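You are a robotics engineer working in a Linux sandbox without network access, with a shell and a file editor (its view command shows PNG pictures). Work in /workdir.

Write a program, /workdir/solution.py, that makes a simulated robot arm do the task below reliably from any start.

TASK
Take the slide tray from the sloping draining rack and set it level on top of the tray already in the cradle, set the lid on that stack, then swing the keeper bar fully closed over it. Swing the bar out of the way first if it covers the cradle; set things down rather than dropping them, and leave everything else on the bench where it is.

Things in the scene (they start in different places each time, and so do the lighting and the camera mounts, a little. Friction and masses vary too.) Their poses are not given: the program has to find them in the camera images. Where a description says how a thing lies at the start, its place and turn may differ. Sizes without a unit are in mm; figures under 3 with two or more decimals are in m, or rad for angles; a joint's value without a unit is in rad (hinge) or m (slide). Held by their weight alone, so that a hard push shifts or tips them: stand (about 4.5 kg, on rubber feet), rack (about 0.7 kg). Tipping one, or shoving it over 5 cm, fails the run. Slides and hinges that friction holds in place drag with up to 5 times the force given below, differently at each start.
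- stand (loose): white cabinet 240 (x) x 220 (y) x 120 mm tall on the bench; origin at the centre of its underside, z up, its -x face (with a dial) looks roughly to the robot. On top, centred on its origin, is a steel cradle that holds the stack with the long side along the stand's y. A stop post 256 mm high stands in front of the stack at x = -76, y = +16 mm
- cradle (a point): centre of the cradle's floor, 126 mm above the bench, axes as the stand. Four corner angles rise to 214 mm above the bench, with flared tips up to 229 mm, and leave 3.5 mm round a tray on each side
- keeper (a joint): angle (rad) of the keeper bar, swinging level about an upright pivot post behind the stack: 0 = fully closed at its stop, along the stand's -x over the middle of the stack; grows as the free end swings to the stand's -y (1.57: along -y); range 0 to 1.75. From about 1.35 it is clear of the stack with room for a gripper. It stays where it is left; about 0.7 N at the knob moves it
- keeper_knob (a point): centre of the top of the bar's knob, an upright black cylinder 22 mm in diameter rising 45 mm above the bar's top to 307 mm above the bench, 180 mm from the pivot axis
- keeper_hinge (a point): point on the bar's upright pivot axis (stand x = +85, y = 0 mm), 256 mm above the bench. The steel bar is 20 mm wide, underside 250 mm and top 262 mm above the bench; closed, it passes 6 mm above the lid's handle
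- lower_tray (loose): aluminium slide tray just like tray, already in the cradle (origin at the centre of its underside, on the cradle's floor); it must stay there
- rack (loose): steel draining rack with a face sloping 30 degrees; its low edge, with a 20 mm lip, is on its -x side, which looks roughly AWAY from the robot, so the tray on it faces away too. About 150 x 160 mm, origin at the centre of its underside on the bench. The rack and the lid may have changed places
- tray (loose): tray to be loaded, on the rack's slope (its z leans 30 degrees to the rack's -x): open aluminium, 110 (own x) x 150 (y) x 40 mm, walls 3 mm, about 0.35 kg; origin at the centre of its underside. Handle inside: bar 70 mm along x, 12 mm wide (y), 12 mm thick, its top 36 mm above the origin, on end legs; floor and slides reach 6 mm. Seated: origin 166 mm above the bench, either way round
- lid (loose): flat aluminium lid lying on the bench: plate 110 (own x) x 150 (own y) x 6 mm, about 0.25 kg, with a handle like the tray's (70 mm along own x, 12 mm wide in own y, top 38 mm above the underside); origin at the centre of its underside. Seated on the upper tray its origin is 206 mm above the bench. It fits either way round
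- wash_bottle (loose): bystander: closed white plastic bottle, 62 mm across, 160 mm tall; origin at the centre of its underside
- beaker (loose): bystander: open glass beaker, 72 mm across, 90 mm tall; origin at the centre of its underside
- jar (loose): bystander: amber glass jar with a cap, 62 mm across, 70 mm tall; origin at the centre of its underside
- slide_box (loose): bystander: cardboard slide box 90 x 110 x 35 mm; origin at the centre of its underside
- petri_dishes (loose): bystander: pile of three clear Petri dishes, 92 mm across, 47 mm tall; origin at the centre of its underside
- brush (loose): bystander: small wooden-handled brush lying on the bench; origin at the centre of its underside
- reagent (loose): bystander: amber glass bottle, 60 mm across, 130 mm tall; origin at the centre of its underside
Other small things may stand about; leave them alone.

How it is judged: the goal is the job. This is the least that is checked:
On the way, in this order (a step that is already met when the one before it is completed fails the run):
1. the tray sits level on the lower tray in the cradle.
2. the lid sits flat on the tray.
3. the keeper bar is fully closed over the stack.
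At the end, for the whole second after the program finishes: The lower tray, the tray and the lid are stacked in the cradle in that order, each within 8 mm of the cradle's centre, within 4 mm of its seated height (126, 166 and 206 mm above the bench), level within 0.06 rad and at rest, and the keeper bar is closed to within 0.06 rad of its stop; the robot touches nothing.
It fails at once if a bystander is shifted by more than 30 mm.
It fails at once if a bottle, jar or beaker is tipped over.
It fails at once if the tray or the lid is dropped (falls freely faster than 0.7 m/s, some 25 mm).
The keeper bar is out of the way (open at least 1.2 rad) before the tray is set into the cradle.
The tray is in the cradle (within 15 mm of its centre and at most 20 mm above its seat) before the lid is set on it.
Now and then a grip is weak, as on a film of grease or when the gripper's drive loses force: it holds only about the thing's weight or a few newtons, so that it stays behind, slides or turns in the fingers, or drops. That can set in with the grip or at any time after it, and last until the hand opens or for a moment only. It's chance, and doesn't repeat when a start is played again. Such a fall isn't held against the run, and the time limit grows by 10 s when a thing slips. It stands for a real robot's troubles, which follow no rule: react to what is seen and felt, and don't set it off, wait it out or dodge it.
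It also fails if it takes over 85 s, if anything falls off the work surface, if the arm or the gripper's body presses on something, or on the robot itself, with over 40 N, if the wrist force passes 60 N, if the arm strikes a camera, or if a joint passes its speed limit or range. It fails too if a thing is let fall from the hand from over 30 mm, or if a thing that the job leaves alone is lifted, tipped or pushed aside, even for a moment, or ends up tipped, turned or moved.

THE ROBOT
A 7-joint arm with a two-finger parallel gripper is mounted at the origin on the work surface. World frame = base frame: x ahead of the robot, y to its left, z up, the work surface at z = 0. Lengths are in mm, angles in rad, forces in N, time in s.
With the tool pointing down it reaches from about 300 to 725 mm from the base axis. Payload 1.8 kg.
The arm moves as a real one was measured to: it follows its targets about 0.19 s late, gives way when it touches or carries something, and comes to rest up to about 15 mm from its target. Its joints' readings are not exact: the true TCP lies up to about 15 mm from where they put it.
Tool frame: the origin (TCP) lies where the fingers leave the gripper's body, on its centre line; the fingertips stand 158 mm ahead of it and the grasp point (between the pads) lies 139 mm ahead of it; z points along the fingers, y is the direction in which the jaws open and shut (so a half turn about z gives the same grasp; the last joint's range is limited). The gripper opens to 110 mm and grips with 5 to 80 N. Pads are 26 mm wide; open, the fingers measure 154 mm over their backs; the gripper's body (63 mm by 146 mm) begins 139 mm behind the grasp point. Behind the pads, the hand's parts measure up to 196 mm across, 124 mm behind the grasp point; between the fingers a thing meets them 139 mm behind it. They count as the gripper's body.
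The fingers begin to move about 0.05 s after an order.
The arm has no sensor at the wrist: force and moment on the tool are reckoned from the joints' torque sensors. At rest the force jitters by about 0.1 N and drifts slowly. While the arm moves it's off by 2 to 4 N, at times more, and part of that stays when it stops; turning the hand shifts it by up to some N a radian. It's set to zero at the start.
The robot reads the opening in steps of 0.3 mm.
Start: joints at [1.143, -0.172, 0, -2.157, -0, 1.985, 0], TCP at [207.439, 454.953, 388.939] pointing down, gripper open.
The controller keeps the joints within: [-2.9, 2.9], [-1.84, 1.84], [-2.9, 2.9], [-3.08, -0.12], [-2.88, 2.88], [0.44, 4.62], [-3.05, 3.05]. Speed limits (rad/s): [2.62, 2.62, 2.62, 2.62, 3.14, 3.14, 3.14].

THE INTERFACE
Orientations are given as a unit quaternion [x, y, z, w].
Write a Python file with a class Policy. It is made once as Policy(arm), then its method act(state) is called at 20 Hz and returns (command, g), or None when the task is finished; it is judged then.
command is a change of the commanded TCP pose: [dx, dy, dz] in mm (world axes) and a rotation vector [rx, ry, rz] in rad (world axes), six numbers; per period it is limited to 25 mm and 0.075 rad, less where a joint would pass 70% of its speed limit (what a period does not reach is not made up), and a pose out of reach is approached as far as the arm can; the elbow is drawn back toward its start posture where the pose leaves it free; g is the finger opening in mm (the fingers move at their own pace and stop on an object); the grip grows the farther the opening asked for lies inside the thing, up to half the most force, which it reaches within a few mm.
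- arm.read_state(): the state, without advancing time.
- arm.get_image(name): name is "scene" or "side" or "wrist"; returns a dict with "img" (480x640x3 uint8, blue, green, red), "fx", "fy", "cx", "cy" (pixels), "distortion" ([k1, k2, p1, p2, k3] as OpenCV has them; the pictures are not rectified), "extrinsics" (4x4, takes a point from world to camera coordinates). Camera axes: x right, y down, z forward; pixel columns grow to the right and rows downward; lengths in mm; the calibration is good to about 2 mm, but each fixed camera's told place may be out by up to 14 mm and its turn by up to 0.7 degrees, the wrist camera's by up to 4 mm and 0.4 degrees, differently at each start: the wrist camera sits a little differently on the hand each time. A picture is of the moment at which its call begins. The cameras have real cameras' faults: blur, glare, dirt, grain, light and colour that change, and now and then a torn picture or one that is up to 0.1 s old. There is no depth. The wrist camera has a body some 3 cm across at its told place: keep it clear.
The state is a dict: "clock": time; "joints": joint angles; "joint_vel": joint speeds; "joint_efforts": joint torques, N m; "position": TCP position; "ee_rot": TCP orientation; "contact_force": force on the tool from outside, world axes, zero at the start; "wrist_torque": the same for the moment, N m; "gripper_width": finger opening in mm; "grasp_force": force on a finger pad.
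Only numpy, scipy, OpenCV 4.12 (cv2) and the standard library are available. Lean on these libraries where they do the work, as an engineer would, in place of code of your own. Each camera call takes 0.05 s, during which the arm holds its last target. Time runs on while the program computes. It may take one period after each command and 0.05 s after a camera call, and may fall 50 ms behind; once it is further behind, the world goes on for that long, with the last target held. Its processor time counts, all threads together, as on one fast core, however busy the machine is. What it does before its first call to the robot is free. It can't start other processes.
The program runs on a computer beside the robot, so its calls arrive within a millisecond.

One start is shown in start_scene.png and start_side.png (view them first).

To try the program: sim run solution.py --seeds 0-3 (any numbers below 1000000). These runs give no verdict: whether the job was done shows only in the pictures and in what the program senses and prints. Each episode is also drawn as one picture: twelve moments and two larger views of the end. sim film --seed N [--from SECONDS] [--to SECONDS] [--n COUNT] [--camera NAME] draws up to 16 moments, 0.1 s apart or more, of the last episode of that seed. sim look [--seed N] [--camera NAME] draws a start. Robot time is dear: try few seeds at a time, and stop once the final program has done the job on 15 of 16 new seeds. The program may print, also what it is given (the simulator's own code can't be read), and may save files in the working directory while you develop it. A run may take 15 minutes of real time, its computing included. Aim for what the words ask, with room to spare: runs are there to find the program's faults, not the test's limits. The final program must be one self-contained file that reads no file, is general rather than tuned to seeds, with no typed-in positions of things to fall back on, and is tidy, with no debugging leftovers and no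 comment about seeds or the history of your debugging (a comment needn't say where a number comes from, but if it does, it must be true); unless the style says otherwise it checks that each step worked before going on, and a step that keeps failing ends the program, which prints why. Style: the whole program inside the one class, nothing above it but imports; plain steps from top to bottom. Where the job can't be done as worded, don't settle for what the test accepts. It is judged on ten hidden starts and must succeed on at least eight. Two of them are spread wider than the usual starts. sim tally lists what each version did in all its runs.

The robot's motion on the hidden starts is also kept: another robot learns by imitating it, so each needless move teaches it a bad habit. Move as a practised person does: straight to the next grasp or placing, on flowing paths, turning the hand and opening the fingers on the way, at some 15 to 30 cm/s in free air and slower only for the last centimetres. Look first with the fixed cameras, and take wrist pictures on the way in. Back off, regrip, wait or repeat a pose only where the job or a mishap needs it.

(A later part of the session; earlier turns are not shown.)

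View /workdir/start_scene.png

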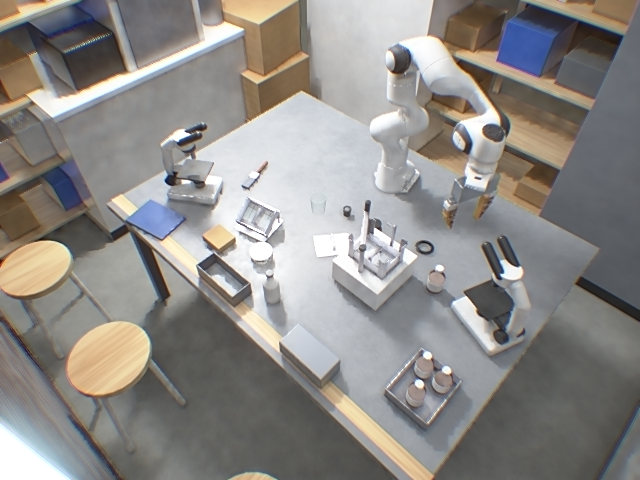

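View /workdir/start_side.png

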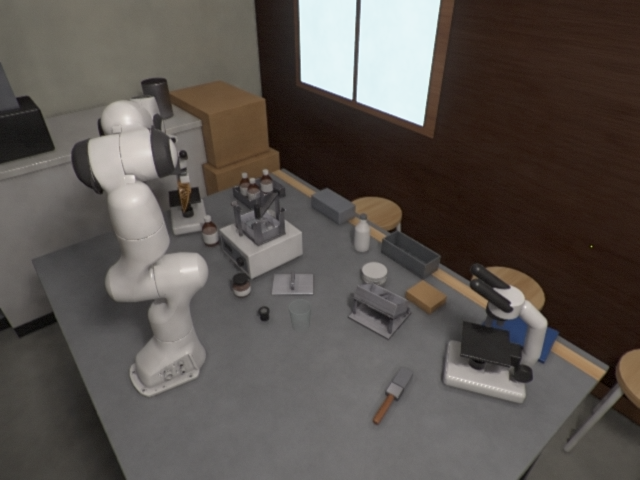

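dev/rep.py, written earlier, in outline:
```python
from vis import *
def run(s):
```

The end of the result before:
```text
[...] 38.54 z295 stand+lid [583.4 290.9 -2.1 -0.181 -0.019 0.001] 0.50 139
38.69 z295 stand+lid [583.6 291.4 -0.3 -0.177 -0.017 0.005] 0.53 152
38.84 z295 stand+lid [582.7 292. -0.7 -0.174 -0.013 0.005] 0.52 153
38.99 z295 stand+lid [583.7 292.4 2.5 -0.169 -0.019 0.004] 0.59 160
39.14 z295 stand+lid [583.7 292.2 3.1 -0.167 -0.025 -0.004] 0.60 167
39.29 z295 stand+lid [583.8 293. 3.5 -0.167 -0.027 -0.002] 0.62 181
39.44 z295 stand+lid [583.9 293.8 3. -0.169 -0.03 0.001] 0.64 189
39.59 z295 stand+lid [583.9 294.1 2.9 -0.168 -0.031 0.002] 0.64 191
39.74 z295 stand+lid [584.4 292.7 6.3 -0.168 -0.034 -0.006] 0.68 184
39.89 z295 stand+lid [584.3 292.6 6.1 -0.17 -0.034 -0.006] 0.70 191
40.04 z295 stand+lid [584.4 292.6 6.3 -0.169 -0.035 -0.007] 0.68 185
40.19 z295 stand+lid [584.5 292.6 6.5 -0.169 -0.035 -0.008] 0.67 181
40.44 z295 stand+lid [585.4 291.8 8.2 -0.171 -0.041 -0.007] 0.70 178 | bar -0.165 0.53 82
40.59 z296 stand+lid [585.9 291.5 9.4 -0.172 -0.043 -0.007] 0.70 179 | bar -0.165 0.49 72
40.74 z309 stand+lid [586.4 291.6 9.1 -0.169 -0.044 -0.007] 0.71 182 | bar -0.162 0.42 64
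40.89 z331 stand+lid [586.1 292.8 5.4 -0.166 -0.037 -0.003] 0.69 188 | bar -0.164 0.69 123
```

```bash
cd /workdir; python3 dev/rep.py 13 im 4.4 7 11.8 13.3 16.2 17.7 18.6 22.8 32.6 34.3 36.5 40.9; python3 dev/rep.py 13 st 17.7 19 | cut -c1-6,45-;echo; python3 dev/rep.py 13 st 10.9 12.9| cut -c1-6,45-
```

View /workdir/m.png

View /workdir/pics/film_26_13.png

```text
17.79      [577.6 294.3 284.3] e [ 2.   2.5 15.6] [ 0.001  0.008 -0.001] F [ 2.9  2.4 -3.1] 9.5 40
17.84      [577.5 293.5 277.3] e [ 1.7  1.7 14.6] [ 0.     0.005 -0.001] F [ 1.1  2.5 -2.7] 9.5 40
17.94      [577.5 293.2 273.7] e [ 1.6  1.3 14. ] [ 0.     0.004 -0.001] F [ 2.2  3.  -1.9] 9.5 40
17.99      [577.  292.3 267.3] e [ 0.9  0.4 13.6] [-0.001  0.002 -0.001] F [ 1.4  2.9 -2.1] 9.5 40
18.09      [576.8 292.  264.3] e [ 0.6  0.  13.6] [-0.001  0.001 -0.001] F [ 1.8  3.3 -2.2] 9.5 40
18.14      [576.1 291.3 258.9] e [-0.2 -0.7 14.2] [-0.002 -0.    -0.001] F [ 2.   2.8 -2. ] 9.5 40
18.24      [575.9 291.  256.2] e [-0.5 -1.  14.5] [-0.002 -0.001 -0.002] F [ 1.8  2.5 -2.2] 9.5 40
18.29      [576.  292.  252.1] e [-0.5 -0.1 16.4] [ 0.001 -0.005 -0.001] F [ 1.5  4.3 -1.6] 9.5 40
18.39      [576.1 292.6 250.5] e [-0.5  0.4 17.8] [ 0.001 -0.007 -0.001] F [1.1 3.9 0.2] 9.5 40
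18.44      [576.2 293.3 248.2] e [-0.6  1.1 21.5] [-0.    -0.011 -0.001] F [1.  4.  1.1] 9.5 40
18.54      [576.2 293.7 247. ] e [-0.7  1.5 23.3] [-0.001 -0.013 -0.001] F [0.8 3.7 2. ] 9.5 41
18.59      [576.3 294.5 244.3] e [-0.7  2.1 26.4] [-0.005 -0.012  0.001] F [0.5 4.  3.1] 9.5 41
18.69      [576.4 295.1 242.3] e [-0.7  2.6 27.3] [-0.007 -0.012  0.002] F [1.  4.2 3.2] 9.8 40
18.74      [576.6 296.  238.2] e [-0.5  3.6 27.1] [-0.022 -0.005  0.004] F [0.8 3.8 3.8] 9.8 40
18.84      [576.6 296.5 235.9] e [-0.4  4.1 26.5] [-0.028 -0.002  0.005] F [0.3 4.7 4.2] 10.1 40
18.89      [576.9 297.3 230.8] e [ 0.2  5.  11.5] [-0.027 -0.005  0.005] F [0.4 4.8 4.6] 10.3 40
18.99      [577.  297.7 227.6] e [0.4 5.4 2.8] [-0.026 -0.007  0.006] F [-1.7  4.6  4.2] 10.6 40

10.99      [ 596.2 -294.4  134.2] e [12.3 -2.2 19.5] [0.    0.009 0.001] F [5.2 3.2 1.1] 40.0 0
11.04      [ 594.2 -293.3  121.4] e [12.8 -1.8 12.1] [ 0.001  0.008 -0.005] F [4.8 3.5 0.8] 40.0 0
11.14      [ 593.6 -293.1  116.3] e [13.5 -1.9  9.6] [ 0.001  0.007 -0.007] F [4.7 3.4 0.8] 40.0 0
11.19      [ 592.1 -292.6  108.3] e [14.6 -2.4  7. ] [ 0.003  0.004 -0.009] F [4.2 2.8 1.1] 40.0 0
11.29      [ 591.3 -292.3  105. ] e [15.  -2.5  6.4] [ 0.004  0.001 -0.01 ] F [4.7 3.8 1. ] 40.0 0
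11.34      [ 588.6 -291.6  100.1] e [14.8 -2.6  6.8] [ 0.006 -0.003 -0.013] F [4.8 3.  0.9] 40.0 0
11.44      [ 586.8 -291.3   98. ] e [14.2 -2.9  7.5] [ 0.006 -0.006 -0.013] F [4.8 2.9 0.8] 40.0 0
11.49      [ 582.5 -290.5   95. ] e [11.2 -2.9  9.3] [ 0.005 -0.02  -0.013] F [4.3 2.8 1.2] 40.0 0
11.59      [ 580.2 -290.1   93.5] e [ 9.4 -2.9 10. ] [ 0.003 -0.026 -0.013] F [4.7 2.6 0.5] 40.0 0
11.64      [ 574.9 -288.2   90.8] e [ 4.7 -1.4 10.1] [ 0.004 -0.027 -0.012] F [4.8 2.3 0.6] 40.0 0
11.74      [ 572.3 -287.    89.5] e [ 2.1 -0.2  8.7] [ 0.005 -0.022 -0.009] F [4.3 1.8 0.7] 40.0 0
11.79      [ 568.9 -284.9   86.5] e [-1.1  1.7  5.8] [ 0.006 -0.012 -0.006] F [4.6 1.3 1. ] 40.0 0
11.89      [ 567.7 -284.    85.1] e [-2.4  2.7  4.4] [ 0.006 -0.008 -0.004] F [5.4 1.1 0.7] 40.0 0
11.94      [ 566.4 -282.7   83.3] e [-3.6  3.8  2.7] [ 0.007 -0.01  -0.001] F [5.5 1.5 0.9] 40.0 0
12.04      [ 566.2 -282.5   82.9] e [-3.8  4.   2.2] [ 0.006 -0.009 -0.   ] F [5.6 1.2 0.4] 40.0 0
12.09      [ 565.9 -282.6   82.5] e [-4.1  3.8  1.8] [ 0.004 -0.008 -0.008] F [5.6 1.2 0.6] 40.0 0
12.19      [ 565.7 -282.8   82.4] e [-4.3  3.6  1.6] [ 0.003 -0.007 -0.008] F [5.5 1.4 0.9] 40.0 0
12.24      [ 565.4 -283.2   82.1] e [-4.6  3.   1.3] [ 0.004 -0.004 -0.008] F [5.4 1.8 0.7] 40.0 0
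12.34      [ 565.2 -283.3   82. ] e [-4.7  2.9  1.2] [ 0.004 -0.004 -0.006] F [5.5 2.2 0.6] 40.0 0
12.39      [ 565.  -283.6   81.7] e [-4.8  2.6  0.9] [ 0.003  0.    -0.003] F [5.2 2.4 0.9] 40.0 0
12.49      [ 564.9 -283.7   81.7] e [-4.9  2.5  0.8] [ 0.003  0.001 -0.002] F [5.1 2.6 0.8] 40.0 0
12.54      [ 565.4 -283.9   81.9] e [-4.4  2.3  1.1] [ 0.002  0.    -0.001] F [4.8 2.7 0.8] 40.0 0
12.64      [ 565.8 -284.1   82.2] e [-4.   2.1  1.3] [ 0.002 -0.    -0.   ] F [5.  2.5 0.1] 40.0 0
12.69      [ 566.3 -284.3   82.5] e [-3.5  1.9  1.6] [ 0.001 -0.001  0.   ] F [4.6 2.4 0.3] 31.0 0
12.74      [ 566.9 -284.6   82.8] e [-2.9  1.6  1.9] [ 0.001 -0.002  0.   ] F [ 4.3  2.7 -0. ] 14.4 0
12.79      [ 567.  -285.1   82.8] e [-2.8  1.1  2. ] [-0.    -0.002 -0.   ] F [3.3 3.3 1.1] 9.5 40
12.84      [ 567.1 -285.1   82.8] e [-3.9  1.3 -0.2] [-0.    -0.003 -0.001] F [2.1 3.7 2.4] 9.5 40
12.89      [ 567.2 -285.1   82.8] e [-9.4  2.3 -9.6] [-0.    -0.002 -0.002] F [1.8 4.  3.3] 9.5 40
```

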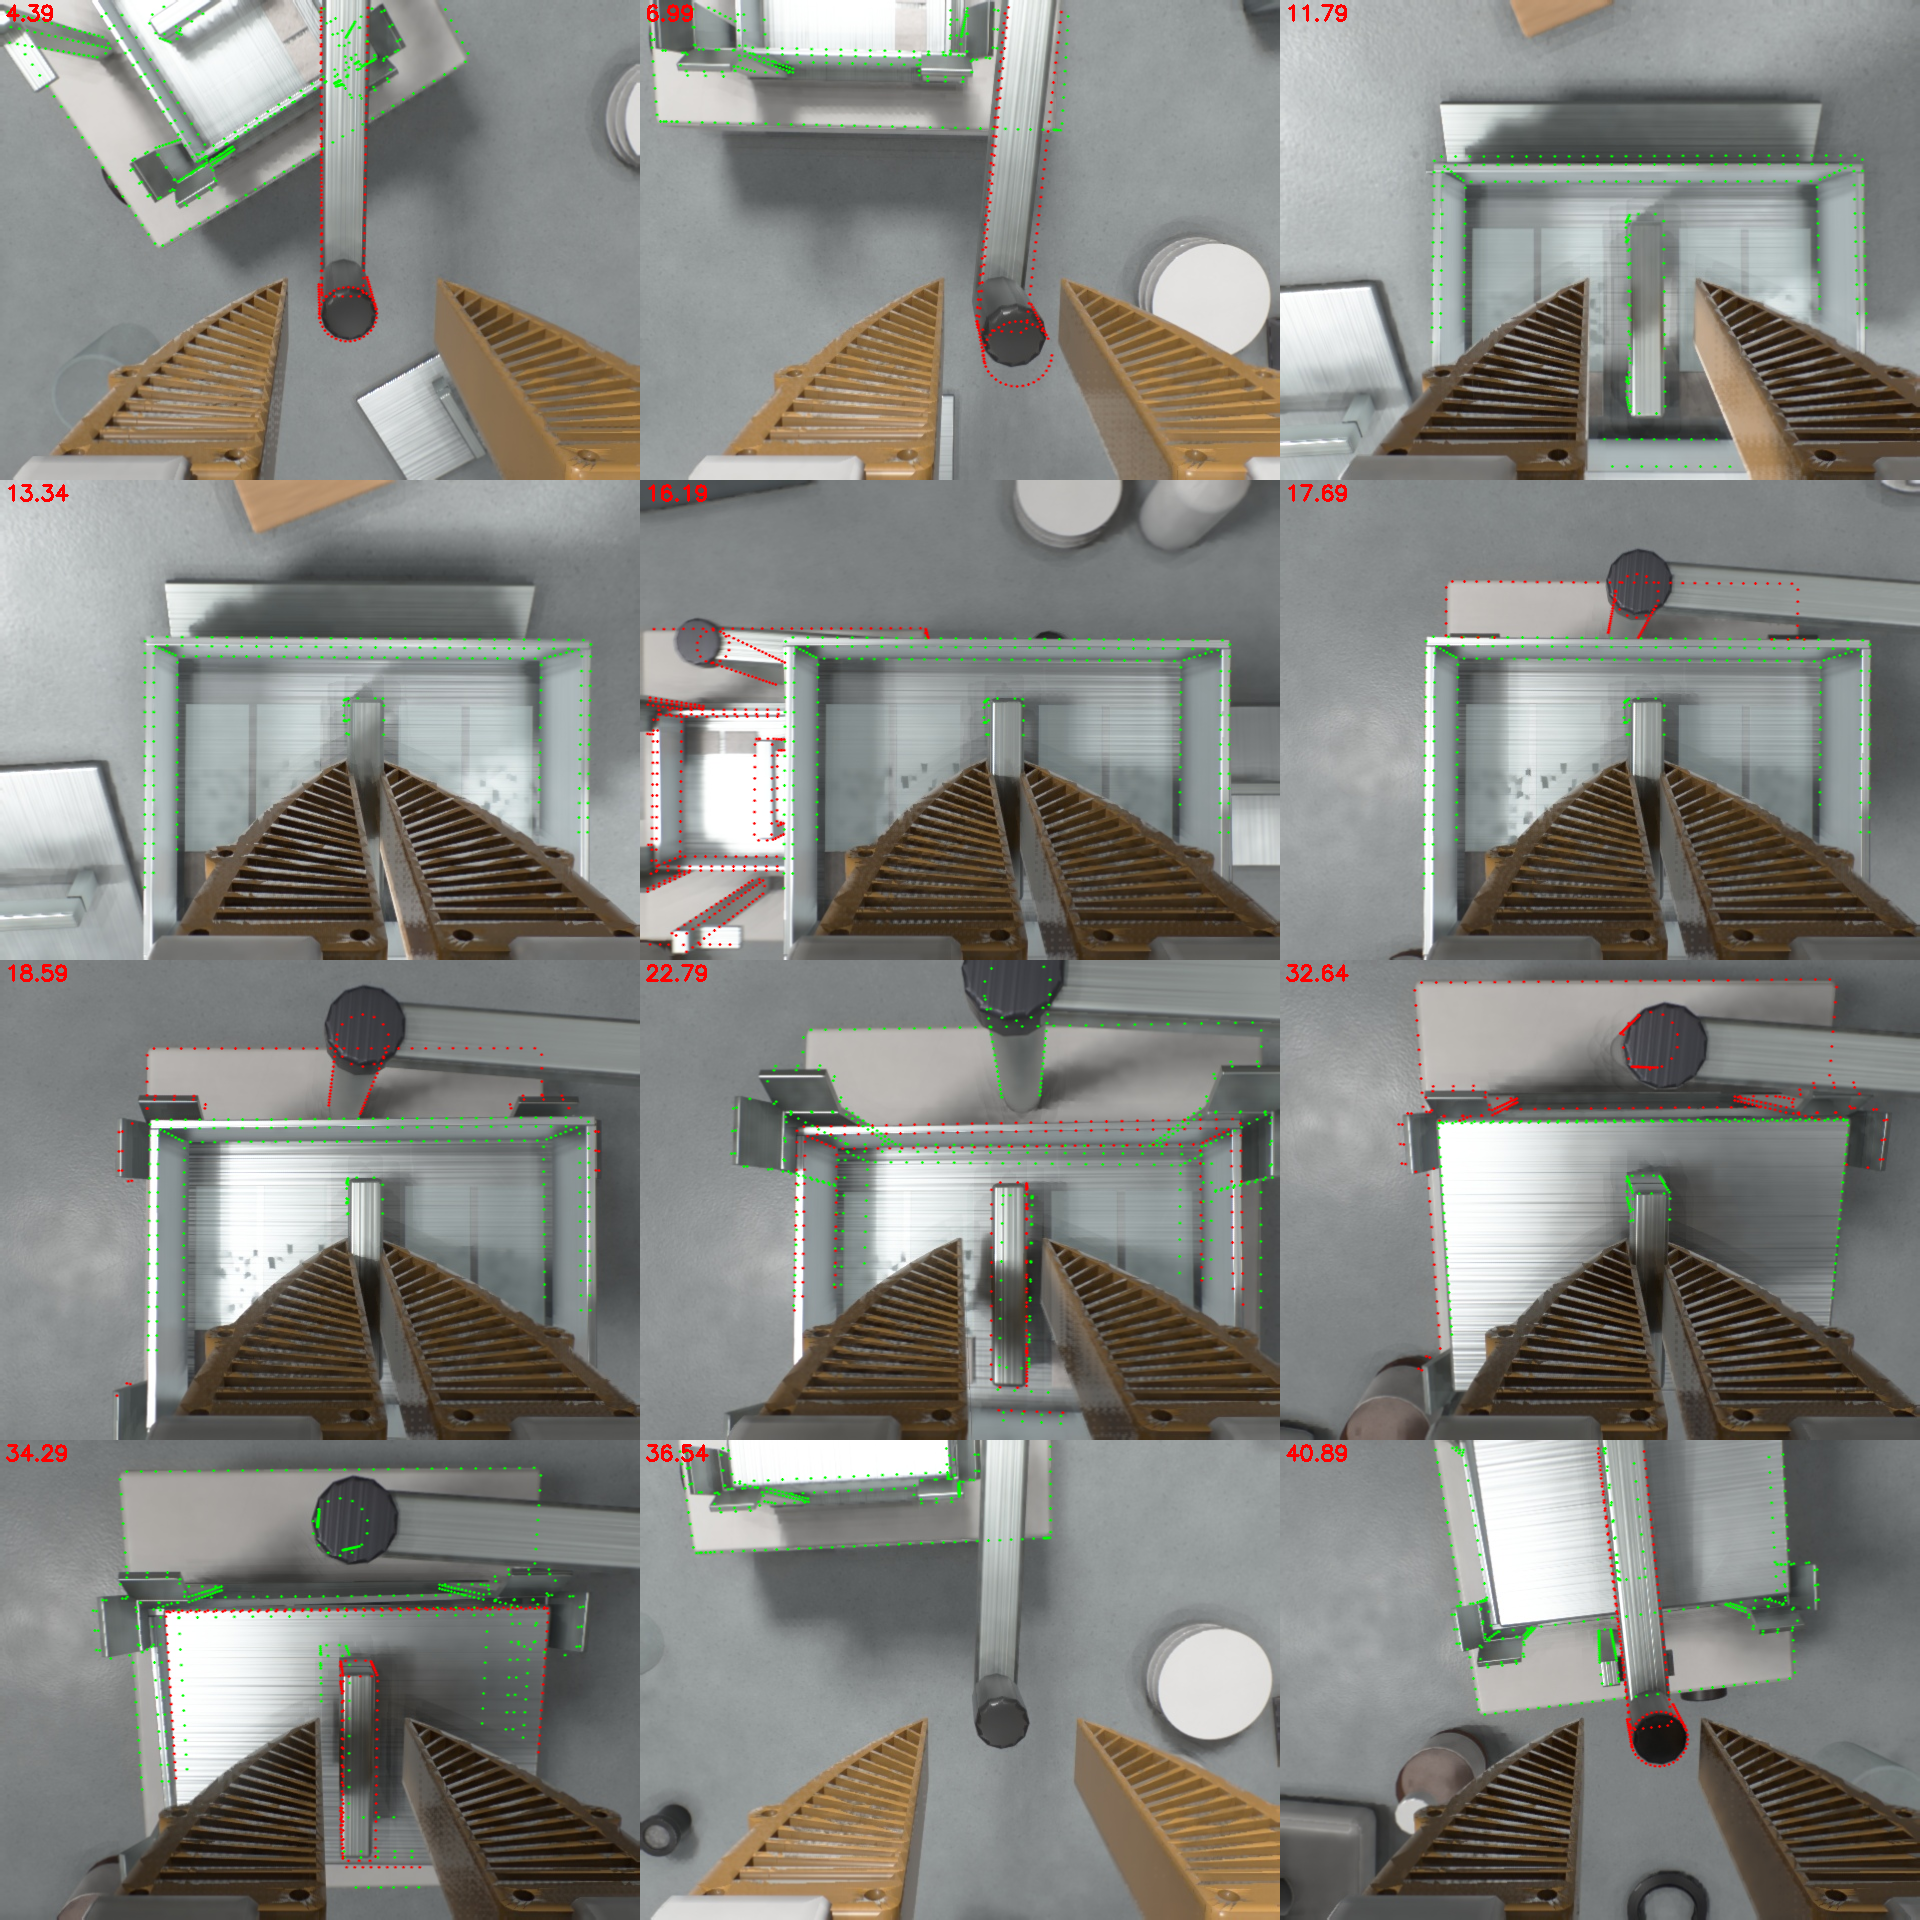

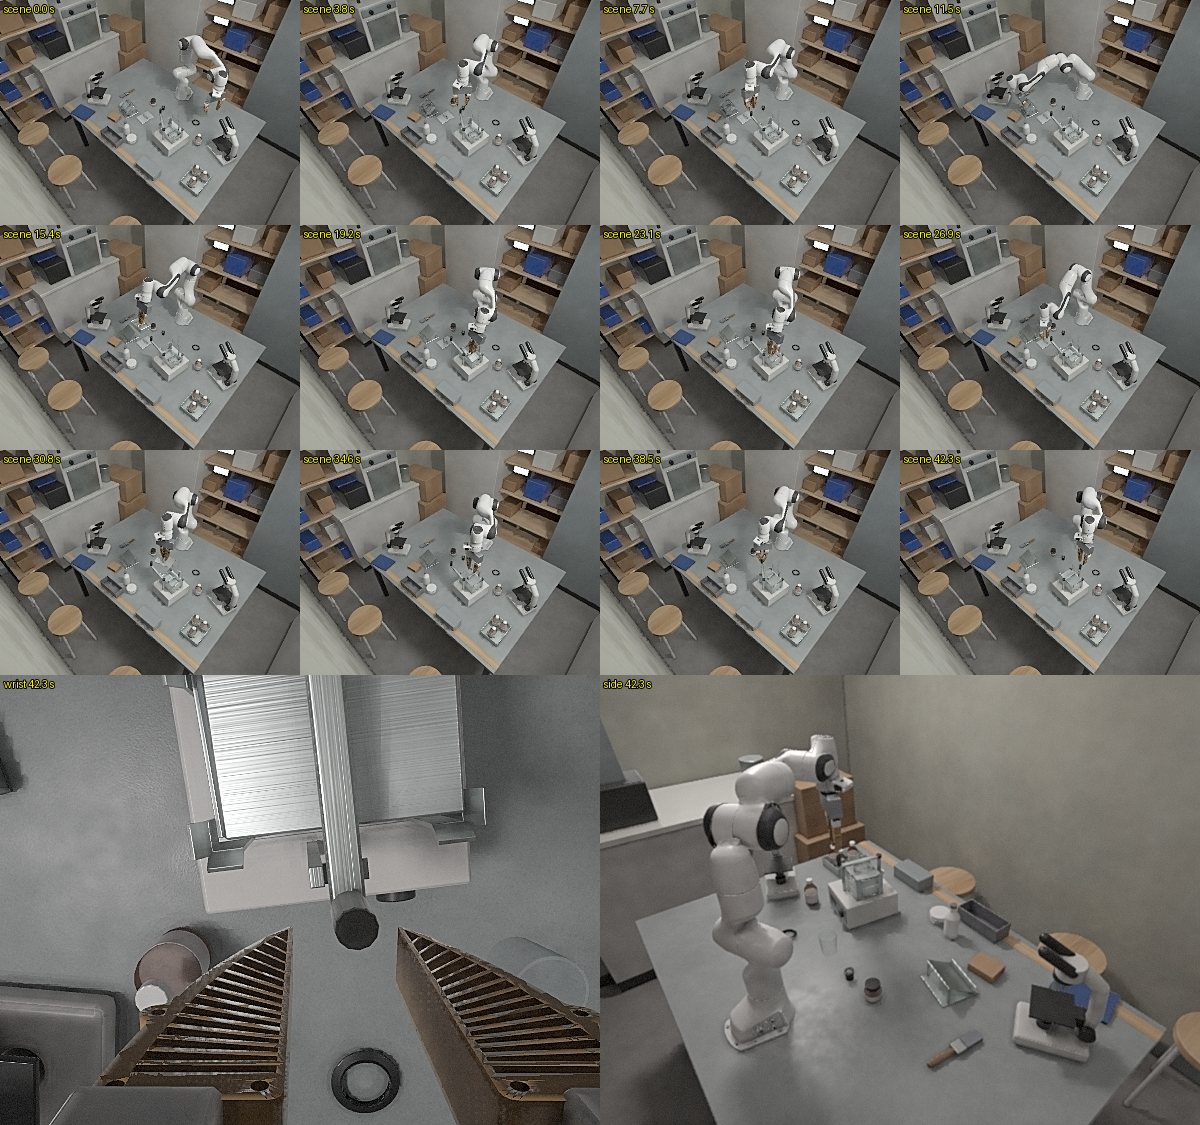

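```bash
cd /workdir; cat > dev/dyn.py <<'E'
from rep import *
def jac(q):
    L=fk(q,True);T=L[-1]@v.frame((0,0,190.5));A=np.array(L)[:,:3,2];O=np.array(L)[:,:3,3]
    return T,np.hstack([np.cross(A,T[:3,3]-O),A]).T
for seed in sys.argv[1:]:
  I,S,m=run(seed);C=pose(S[0]);D=[];t=[]
  for s in S[:-1]:
    q=s['joints'].copy()
    for _ in range(4):
        T,J=jac(q);q+=np.linalg.pinv(J)@v.between(T,C)
    D.append(q-s['joints']);C=v.moved(C,s['cmd'][0])
  D=np.array(D);t=np.array([s['clock'] for s in S[:-1]]);W=np.array([s['joint_vel'] for s in S[:-1]]);A=np.gradient(W,t,axis=0)
  img=np.full((1400,1800,3),255,np.uint8)
  for j in range(7):
    k=(abs(W[:,j])>.015)&(t>2);X=np.c_[W[k,j],np.sign(W[k,j]),A[k,j],np.ones(k.sum())];c=np.linalg.lstsq(X,D[k,j],rcond=None)[0]
    print(j+1,(c*1000).round(1),'res',(np.std(X@c-D[k,j])*1000).round(1),'stuck range',(np.percentile(D[abs(W[:,j])<.004,j],[2,98])*1000).round(1))
    y0=100+200*j;cv2.line(img,(0,y0),(1800,y0),(200,200,200))
    for y,col in(((D[:,j]-c[0]*W[:,j])*3000,(0,0,255)),(np.clip(W[:,j]*300,-95,95),(255,0,0))):
        cv2.polylines(img,[np.c_[t*43,y0-y].astype(np.int32)],False,col,1,cv2.LINE_AA)
cv2.imwrite('m.png',img)
E
python3 dev/dyn.py 13
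```

View /workdir/m.png

```text
1 [196.2  -6.9  18.3   1.4] res 8.0 stuck range [-30.3  35.1]
2 [283.8   9.7  38.   -7.9] res 17.3 stuck range [-44.5  31. ]
3 [270.1 -10.9  -2.9  -2.4] res 10.0 stuck range [-26.7  13.3]
4 [293.9  18.2  30.    0.5] res 20.2 stuck range [-35.6  51. ]
5 [236.7  15.8  13.7   2.9] res 9.0 stuck range [-21.9  28.9]
6 [225.8  22.7  19.6   0.4] res 14.0 stuck range [-51.6  46.6]
7 [223.8  20.9  19.   -2. ] res 16.4 stuck range [-26.8  27.6]
```

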